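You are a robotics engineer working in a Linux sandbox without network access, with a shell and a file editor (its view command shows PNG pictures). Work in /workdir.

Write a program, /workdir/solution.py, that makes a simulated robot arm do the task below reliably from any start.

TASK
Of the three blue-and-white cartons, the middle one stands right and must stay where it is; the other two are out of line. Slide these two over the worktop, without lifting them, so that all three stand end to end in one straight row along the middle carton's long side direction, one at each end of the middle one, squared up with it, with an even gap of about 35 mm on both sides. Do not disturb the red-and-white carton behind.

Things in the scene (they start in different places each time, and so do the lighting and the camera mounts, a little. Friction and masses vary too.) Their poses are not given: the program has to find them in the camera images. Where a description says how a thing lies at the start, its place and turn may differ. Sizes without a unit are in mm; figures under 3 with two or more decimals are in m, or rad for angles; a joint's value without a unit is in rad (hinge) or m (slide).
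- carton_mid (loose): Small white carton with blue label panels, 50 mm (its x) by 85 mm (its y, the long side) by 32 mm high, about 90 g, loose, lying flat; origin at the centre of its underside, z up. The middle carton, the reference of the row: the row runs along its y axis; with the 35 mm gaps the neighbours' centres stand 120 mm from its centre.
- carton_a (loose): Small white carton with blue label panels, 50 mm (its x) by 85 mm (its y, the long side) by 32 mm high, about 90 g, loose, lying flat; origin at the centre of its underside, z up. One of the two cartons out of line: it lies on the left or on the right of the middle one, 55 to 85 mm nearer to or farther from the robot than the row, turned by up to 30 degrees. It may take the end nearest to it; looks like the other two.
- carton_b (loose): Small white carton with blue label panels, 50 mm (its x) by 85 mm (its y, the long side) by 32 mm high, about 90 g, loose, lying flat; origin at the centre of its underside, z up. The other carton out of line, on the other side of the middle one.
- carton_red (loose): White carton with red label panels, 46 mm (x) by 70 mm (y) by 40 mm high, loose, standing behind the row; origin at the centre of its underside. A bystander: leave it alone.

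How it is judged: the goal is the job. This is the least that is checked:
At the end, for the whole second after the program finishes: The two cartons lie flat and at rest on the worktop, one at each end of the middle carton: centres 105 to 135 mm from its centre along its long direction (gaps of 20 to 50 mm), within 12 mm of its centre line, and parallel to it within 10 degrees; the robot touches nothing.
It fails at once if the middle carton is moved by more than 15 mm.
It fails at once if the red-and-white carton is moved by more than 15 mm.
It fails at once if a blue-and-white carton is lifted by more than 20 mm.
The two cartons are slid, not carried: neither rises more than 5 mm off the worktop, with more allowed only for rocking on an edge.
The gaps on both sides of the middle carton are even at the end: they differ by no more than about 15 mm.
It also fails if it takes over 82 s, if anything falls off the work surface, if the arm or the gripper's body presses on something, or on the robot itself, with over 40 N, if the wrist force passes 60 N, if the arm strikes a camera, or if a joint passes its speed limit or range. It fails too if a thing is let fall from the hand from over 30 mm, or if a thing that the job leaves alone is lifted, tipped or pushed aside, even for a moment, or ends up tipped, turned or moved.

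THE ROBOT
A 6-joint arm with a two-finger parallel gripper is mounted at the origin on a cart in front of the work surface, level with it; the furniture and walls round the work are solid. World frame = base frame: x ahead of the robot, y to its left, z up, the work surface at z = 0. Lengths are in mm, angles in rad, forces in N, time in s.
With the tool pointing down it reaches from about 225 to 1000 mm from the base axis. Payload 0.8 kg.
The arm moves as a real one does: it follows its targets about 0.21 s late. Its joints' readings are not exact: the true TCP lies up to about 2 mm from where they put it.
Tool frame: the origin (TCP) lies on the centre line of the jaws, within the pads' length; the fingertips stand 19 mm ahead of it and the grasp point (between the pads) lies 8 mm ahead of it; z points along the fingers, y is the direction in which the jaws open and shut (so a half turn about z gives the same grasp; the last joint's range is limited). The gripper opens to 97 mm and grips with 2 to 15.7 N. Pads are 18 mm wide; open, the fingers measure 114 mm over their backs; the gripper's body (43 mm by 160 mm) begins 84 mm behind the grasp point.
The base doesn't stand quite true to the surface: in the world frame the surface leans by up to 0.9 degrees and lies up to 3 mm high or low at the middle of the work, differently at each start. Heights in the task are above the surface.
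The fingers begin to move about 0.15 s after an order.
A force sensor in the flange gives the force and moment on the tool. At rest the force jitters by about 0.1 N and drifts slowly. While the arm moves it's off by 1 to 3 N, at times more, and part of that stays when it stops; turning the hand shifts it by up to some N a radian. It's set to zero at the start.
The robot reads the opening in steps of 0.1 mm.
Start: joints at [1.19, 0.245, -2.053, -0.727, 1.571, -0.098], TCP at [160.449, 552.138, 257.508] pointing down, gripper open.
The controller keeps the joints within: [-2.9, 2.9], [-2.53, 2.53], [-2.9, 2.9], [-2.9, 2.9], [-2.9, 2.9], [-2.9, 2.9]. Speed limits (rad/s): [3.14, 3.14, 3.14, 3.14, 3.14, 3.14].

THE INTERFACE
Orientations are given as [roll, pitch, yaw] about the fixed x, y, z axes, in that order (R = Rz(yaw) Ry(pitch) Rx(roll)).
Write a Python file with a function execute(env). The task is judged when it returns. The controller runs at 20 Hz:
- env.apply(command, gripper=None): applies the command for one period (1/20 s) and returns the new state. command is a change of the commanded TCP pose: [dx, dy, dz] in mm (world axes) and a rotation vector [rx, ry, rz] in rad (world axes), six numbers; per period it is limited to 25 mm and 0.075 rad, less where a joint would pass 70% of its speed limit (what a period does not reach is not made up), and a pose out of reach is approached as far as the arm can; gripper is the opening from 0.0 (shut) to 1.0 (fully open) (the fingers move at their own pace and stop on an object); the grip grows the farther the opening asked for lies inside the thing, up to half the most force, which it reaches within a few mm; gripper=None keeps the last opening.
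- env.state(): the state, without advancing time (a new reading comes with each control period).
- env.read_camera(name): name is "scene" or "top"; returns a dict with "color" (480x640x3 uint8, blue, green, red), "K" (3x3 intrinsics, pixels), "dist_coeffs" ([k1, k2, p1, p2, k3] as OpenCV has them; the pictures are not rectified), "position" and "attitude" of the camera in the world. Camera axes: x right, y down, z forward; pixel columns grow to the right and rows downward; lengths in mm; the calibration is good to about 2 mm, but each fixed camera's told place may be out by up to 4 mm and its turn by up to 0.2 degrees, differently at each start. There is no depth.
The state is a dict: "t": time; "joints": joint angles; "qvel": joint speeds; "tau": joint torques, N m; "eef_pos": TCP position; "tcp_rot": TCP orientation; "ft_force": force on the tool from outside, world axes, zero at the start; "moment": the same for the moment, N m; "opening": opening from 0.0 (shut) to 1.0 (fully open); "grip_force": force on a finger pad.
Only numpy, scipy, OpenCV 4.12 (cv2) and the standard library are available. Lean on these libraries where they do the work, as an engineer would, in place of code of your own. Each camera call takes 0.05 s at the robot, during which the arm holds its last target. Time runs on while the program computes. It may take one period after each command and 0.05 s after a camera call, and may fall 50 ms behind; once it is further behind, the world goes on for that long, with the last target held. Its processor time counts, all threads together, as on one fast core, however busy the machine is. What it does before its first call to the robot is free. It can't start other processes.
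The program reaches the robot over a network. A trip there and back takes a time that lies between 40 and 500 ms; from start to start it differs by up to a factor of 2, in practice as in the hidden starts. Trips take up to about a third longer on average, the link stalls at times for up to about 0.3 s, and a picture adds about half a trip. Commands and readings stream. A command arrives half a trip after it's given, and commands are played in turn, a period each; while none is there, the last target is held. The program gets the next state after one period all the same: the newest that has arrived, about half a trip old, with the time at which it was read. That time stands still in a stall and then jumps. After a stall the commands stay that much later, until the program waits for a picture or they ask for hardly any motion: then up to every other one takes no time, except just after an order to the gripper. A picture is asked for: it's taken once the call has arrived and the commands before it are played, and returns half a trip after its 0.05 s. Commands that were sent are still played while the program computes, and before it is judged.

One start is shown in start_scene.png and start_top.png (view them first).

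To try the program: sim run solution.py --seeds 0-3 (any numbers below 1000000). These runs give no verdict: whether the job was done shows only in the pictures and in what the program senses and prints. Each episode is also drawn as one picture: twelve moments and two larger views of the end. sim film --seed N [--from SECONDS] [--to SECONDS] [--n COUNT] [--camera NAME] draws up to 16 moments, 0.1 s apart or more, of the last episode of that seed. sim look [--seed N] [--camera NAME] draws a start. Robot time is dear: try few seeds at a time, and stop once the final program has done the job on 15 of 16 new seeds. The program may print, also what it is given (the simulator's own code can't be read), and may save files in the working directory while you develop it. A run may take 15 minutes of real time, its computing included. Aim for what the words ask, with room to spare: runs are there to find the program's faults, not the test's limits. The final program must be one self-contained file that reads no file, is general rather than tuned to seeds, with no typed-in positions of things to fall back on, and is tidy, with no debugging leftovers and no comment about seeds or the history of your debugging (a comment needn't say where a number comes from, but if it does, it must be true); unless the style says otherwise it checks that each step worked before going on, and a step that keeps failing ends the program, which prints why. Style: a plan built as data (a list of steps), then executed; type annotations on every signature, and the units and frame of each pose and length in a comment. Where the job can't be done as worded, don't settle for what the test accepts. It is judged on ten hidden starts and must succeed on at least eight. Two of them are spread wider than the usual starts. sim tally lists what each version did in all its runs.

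View /workdir/start_scene.png

View /workdir/start_top.png

```bash
cd /workdir; ls -la; sim --help; sim run --help; sim look --help; nproc; python3 -V
```

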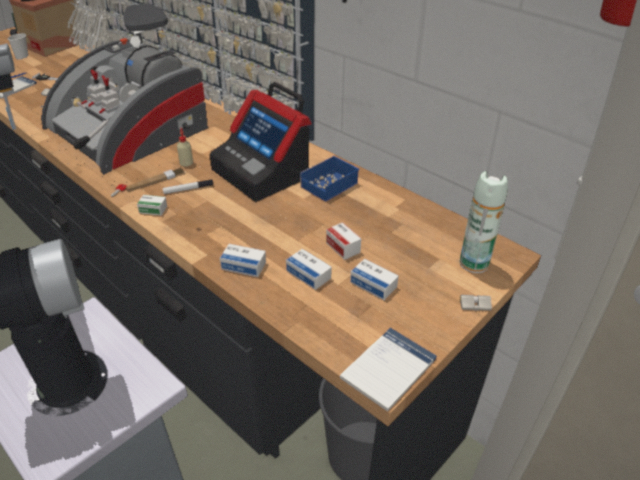

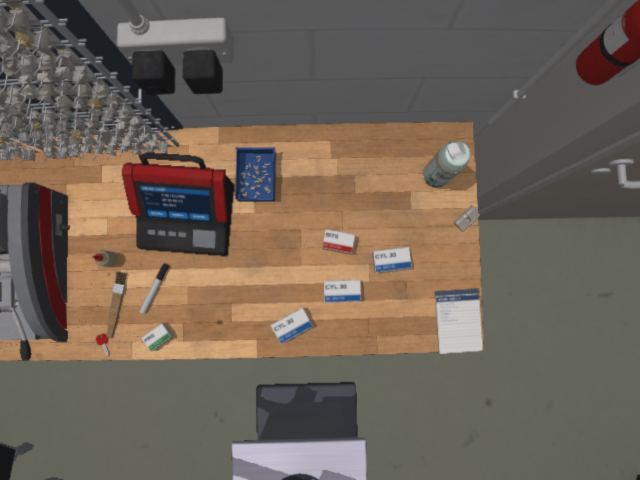

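```text
total 796
drwxr-xr-x  3 agent agent   4096 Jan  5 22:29 .
drwxr-xr-x 23 root  root    4096 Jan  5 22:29 ..
drwxr-xr-x  2 agent agent   4096 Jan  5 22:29 pics
-rw-r--r--  1 agent agent 475761 Jan  1  1970 start_scene.png
-rw-r--r--  1 agent agent 322492 Jan  1  1970 start_top.png
usage: sim [-h] {run,look,film,tally} ...

positional arguments:
  {run,look,film,tally}

options:
  -h, --help            show this help message and exit
usage: sim run [-h] [--seeds SEEDS] [--film] program

positional arguments:
  program

options:
  -h, --help     show this help message and exit
  --seeds SEEDS
  --film
usage: sim look [-h] [--seed SEED] [--camera CAMERA]

options:
  -h, --help       show this help message and exit
  --seed SEED
  --camera CAMERA
4
Python 3.13.15
```

```bash
cd /workdir; mkdir -p data; cat > probe.py <<'E'
import numpy as np, pickle, time
def execute(env):
    s=env.state(); print(s)
    d={}
    for n in ("top","scene"):
        d[n]=env.read_camera(n); print(n,env.state()['t'],{k:v for k,v in d[n].items() if k!='color'})
    d['top2']=env.read_camera('top')
    pickle.dump(d,open('data/p_%d.pkl'%(int(d['top']['color'].astype(int).sum())%100000),'wb'))
E
sim run probe.py --seeds 0-3; ls data pics; for s in 4 5 6 7 8 9; do sim look --seed $s --camera top; done
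```

```text
seed 0: ran (3.17 s)
  peaks (forces smoothed over 0.04 s; joint_speed as a share of its limit): {'wrist_N': 0.01, 'joint_speed': 0.0}
  printed:
    {'t': 0.0, 'joints': array([ 1.18959727,  0.24579935, -2.05321221, -0.72615664,  1.57080202,
           -0.09841059]), 'qvel': array([ 7.16553250e-04, -2.11624315e-04, -1.56845017e-03,  2.31459424e-04,
           -5.70367237e-04,  7.52174792e-05]), 'tau': array([-1.85310216e-02, -1.86351196e+01,  7.93692403e+00, -1.49380295e+00,
           -2.73586237e-03,  3.04348385e-03]), 'eef_pos': array([160.27637017, 551.70455642, 256.73355976]), 'tcp_rot': array([-3.14138473e+00,  2.04807287e-03,  1.28800807e+00]), 'ft_force': array([0., 0., 0.]), 'moment': array([-8.50271696e-05, -1.19635944e-03,  7.23690267e-04]), 'grip_force': 0.0, 'opening': 0.9995443247721624}
    top 0.4167 {'K': array([[565.72281943,   0.        , 329.68252546],
           [  0.        , 565.72281943, 246.19781821],
           [  0.        ,   0.        ,   1.        ]]), 'dist_coeffs': array([-0.12796317,  0.        ,  0.        ,  0.        ,  0.        ]), 'position': array([ 509.62949416,  -71.4880481 , 1350.30223904]), 'attitude': array([-3.07322747,  0.00658379, -1.56669171])}
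    scene 1.0167 {'K': array([[564.1505142 ,   0.        , 321.68732465],
           [  0.        , 564.1505142 , 238.03521015],
           [  0.        ,   0.        ,   1.        ]]), 'dist_coeffs': array([-0.15031537,  0.        ,  0.        ,  0.        ,  0.        ]), 'position': array([-127.42012144, -742.05455215,  798.7904901 ]), 'attitude': array([-2.24422863,  0.03160577, -0.84866813])}
seed 1: ran (3.11 s)
  peaks (forces smoothed over 0.04 s; joint_speed as a share of its limit): {'wrist_N': 0.01, 'joint_speed': 0.0}
  printed:
    {'t': 0.0, 'joints': array([ 1.18961236,  0.24579582, -2.05324023, -0.72616062,  1.57080928,
           -0.09839785]), 'qvel': array([-7.63684266e-05,  1.41371232e-04, -7.60068094e-04,  5.28728792e-04,
            4.92439623e-04,  7.46790138e-04]), 'tau': array([-1.71191913e-01, -1.83718833e+01,  8.03347129e+00, -1.49917589e+00,
            1.25790110e-03,  7.08079945e-03]), 'eef_pos': array([160.26218097, 551.69608384, 256.7234864 ]), 'tcp_rot': array([-3.14137551e+00,  2.06777736e-03,  1.28801041e+00]), 'ft_force': array([0., 0., 0.]), 'moment': array([0.01386649, 0.00924379, 0.00522504]), 'grip_force': 0.0, 'opening': 0.9995443247721624}
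    top 0.4083 {'K': array([[565.72281943,   0.        , 329.68252546],
           [  0.        , 565.72281943, 246.19781821],
           [  0.        ,   0.        ,   1.        ]]), 'dist_coeffs': array([-0.12796317,  0.        ,  0.        ,  0.        ,  0.        ]), 'position': array([ 528.23381581,  -70.55552247, 1345.33944009]), 'attitude': array([-3.1100454 , -0.00811631, -1.59007915])}
    scene 0.9833 {'K': array([[564.1505142 ,   0.        , 321.68732465],
           [  0.        , 564.1505142 , 238.03521015],
           [  0.        ,   0.        ,   1.        ]]), 'dist_coeffs': array([-0.15031537,  0.        ,  0.        ,  0.        ,  0.        ]), 'position': array([-102.25293545, -716.89723551,  815.07684632]), 'attitude': array([-2.25299323,  0.01073781, -0.83937982])}
seed 2: ran (2.79 s)
  peaks (forces smoothed over 0.04 s; joint_speed as a share of its limit): {'wrist_N': 0.04, 'joint_speed': 0.0}
  printed:
    {'t': 0.0, 'joints': array([ 1.18960645,  0.24580579, -2.05318973, -0.72615496,  1.57079645,
           -0.09839365]), 'qvel': array([-0.00020005, -0.00056115,  0.00079356, -0.00013899,  0.00011722,
           -0.00056479]), 'tau': array([ 1.80664770e-02, -1.38443915e+01,  9.95605746e+00, -1.49340104e+00,
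           -6.63269968e-04, -5.46227148e-03]), 'eef_pos': array([160.27609031, 551.71509186, 256.73979961]), 'tcp_rot': array([-3.14139171e+00,  2.03433221e-03,  1.28800030e+00]), 'ft_force': array([0., 0., 0.]), 'moment': array([-0.00021287,  0.0020145 ,  0.00151912]), 'grip_force': 0.0, 'opening': 0.9995443247721624}
    top 0.35 {'K': array([[565.72281943,   0.        , 329.68252546],
           [  0.        , 565.72281943, 246.19781821],
           [  0.        ,   0.        ,   1.        ]]), 'dist_coeffs': array([-0.12796317,  0.        ,  0.        ,  0.        ,  0.        ]), 'position': array([ 492.42931347,  -92.49477757, 1370.32132942]), 'attitude': array([-3.07432013,  0.01472067, -1.59987602])}
    scene 0.85 {'K': array([[564.1505142 ,   0.        , 321.68732465],
           [  0.        , 564.1505142 , 238.03521015],
           [  0.        ,   0.        ,   1.        ]]), 'dist_coeffs': array([-0.15031537,  0.        ,  0.        ,  0.        ,  0.        ]), 'position': array([-133.78438101, -745.67539144,  802.60626539]), 'attitude': array([-2.24345645,  0.00277338, -0.83403842])}
seed 3: ran (2.68 s)
  peaks (forces smoothed over 0.04 s; joint_speed as a share of its limit): {'wrist_N': 0.02, 'joint_speed': 0.0}
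  printed:
    {'t': 0.0, 'joints': array([ 1.18958969,  0.24580396, -2.05319448, -0.72615723,  1.57079714,
           -0.09840002]), 'qvel': array([-5.01088377e-04,  6.20170516e-04, -3.26857334e-04,  2.20141171e-03,
           -8.45488394e-05, -6.56240890e-04]), 'tau': array([ 1.95225633e-01, -1.87001387e+01,  9.96035437e+00, -1.48515425e+00,
            1.06947242e-02, -1.11957413e-03]), 'eef_pos': array([160.28455059, 551.71078849, 256.73903049]), 'tcp_rot': array([-3.14139095e+00,  2.03491295e-03,  1.28798991e+00]), 'ft_force': array([0., 0., 0.]), 'moment': array([-0.01091631,  0.0017098 ,  0.00832178]), 'grip_force': 0.0, 'opening': 0.9995443247721624}
    top 0.3167 {'K': array([[565.72281943,   0.        , 329.68252546],
           [  0.        , 565.72281943, 246.19781821],
           [  0.        ,   0.        ,   1.        ]]), 'dist_coeffs': array([-0.12796317,  0.        ,  0.        ,  0.        ,  0.        ]), 'position': array([ 491.20866787,  -84.67277789, 1362.88311845]), 'attitude': array([-3.07510049,  0.00875923, -1.58329166])}
    scene 0.8083 {'K': array([[564.1505142 ,   0.        , 321.68732465],
           [  0.        , 564.1505142 , 238.03521015],
           [  0.        ,   0.        ,   1.        ]]), 'dist_coeffs': array([-0.15031537,  0.        ,  0.        ,  0.        ,  0.        ]), 'position': array([-134.77632166, -729.53889625,  800.25245317]), 'attitude': array([-2.2314066 , -0.0281865 , -0.80298486])}
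4 run
data:
p_31432.pkl
p_33835.pkl
p_6403.pkl
p_66255.pkl

pics:
picture: /workdir/pics/look_1.png
picture: /workdir/pics/look_2.png
picture: /workdir/pics/look_3.png
picture: /workdir/pics/look_4.png
picture: /workdir/pics/look_5.png
picture: /workdir/pics/look_6.png
```

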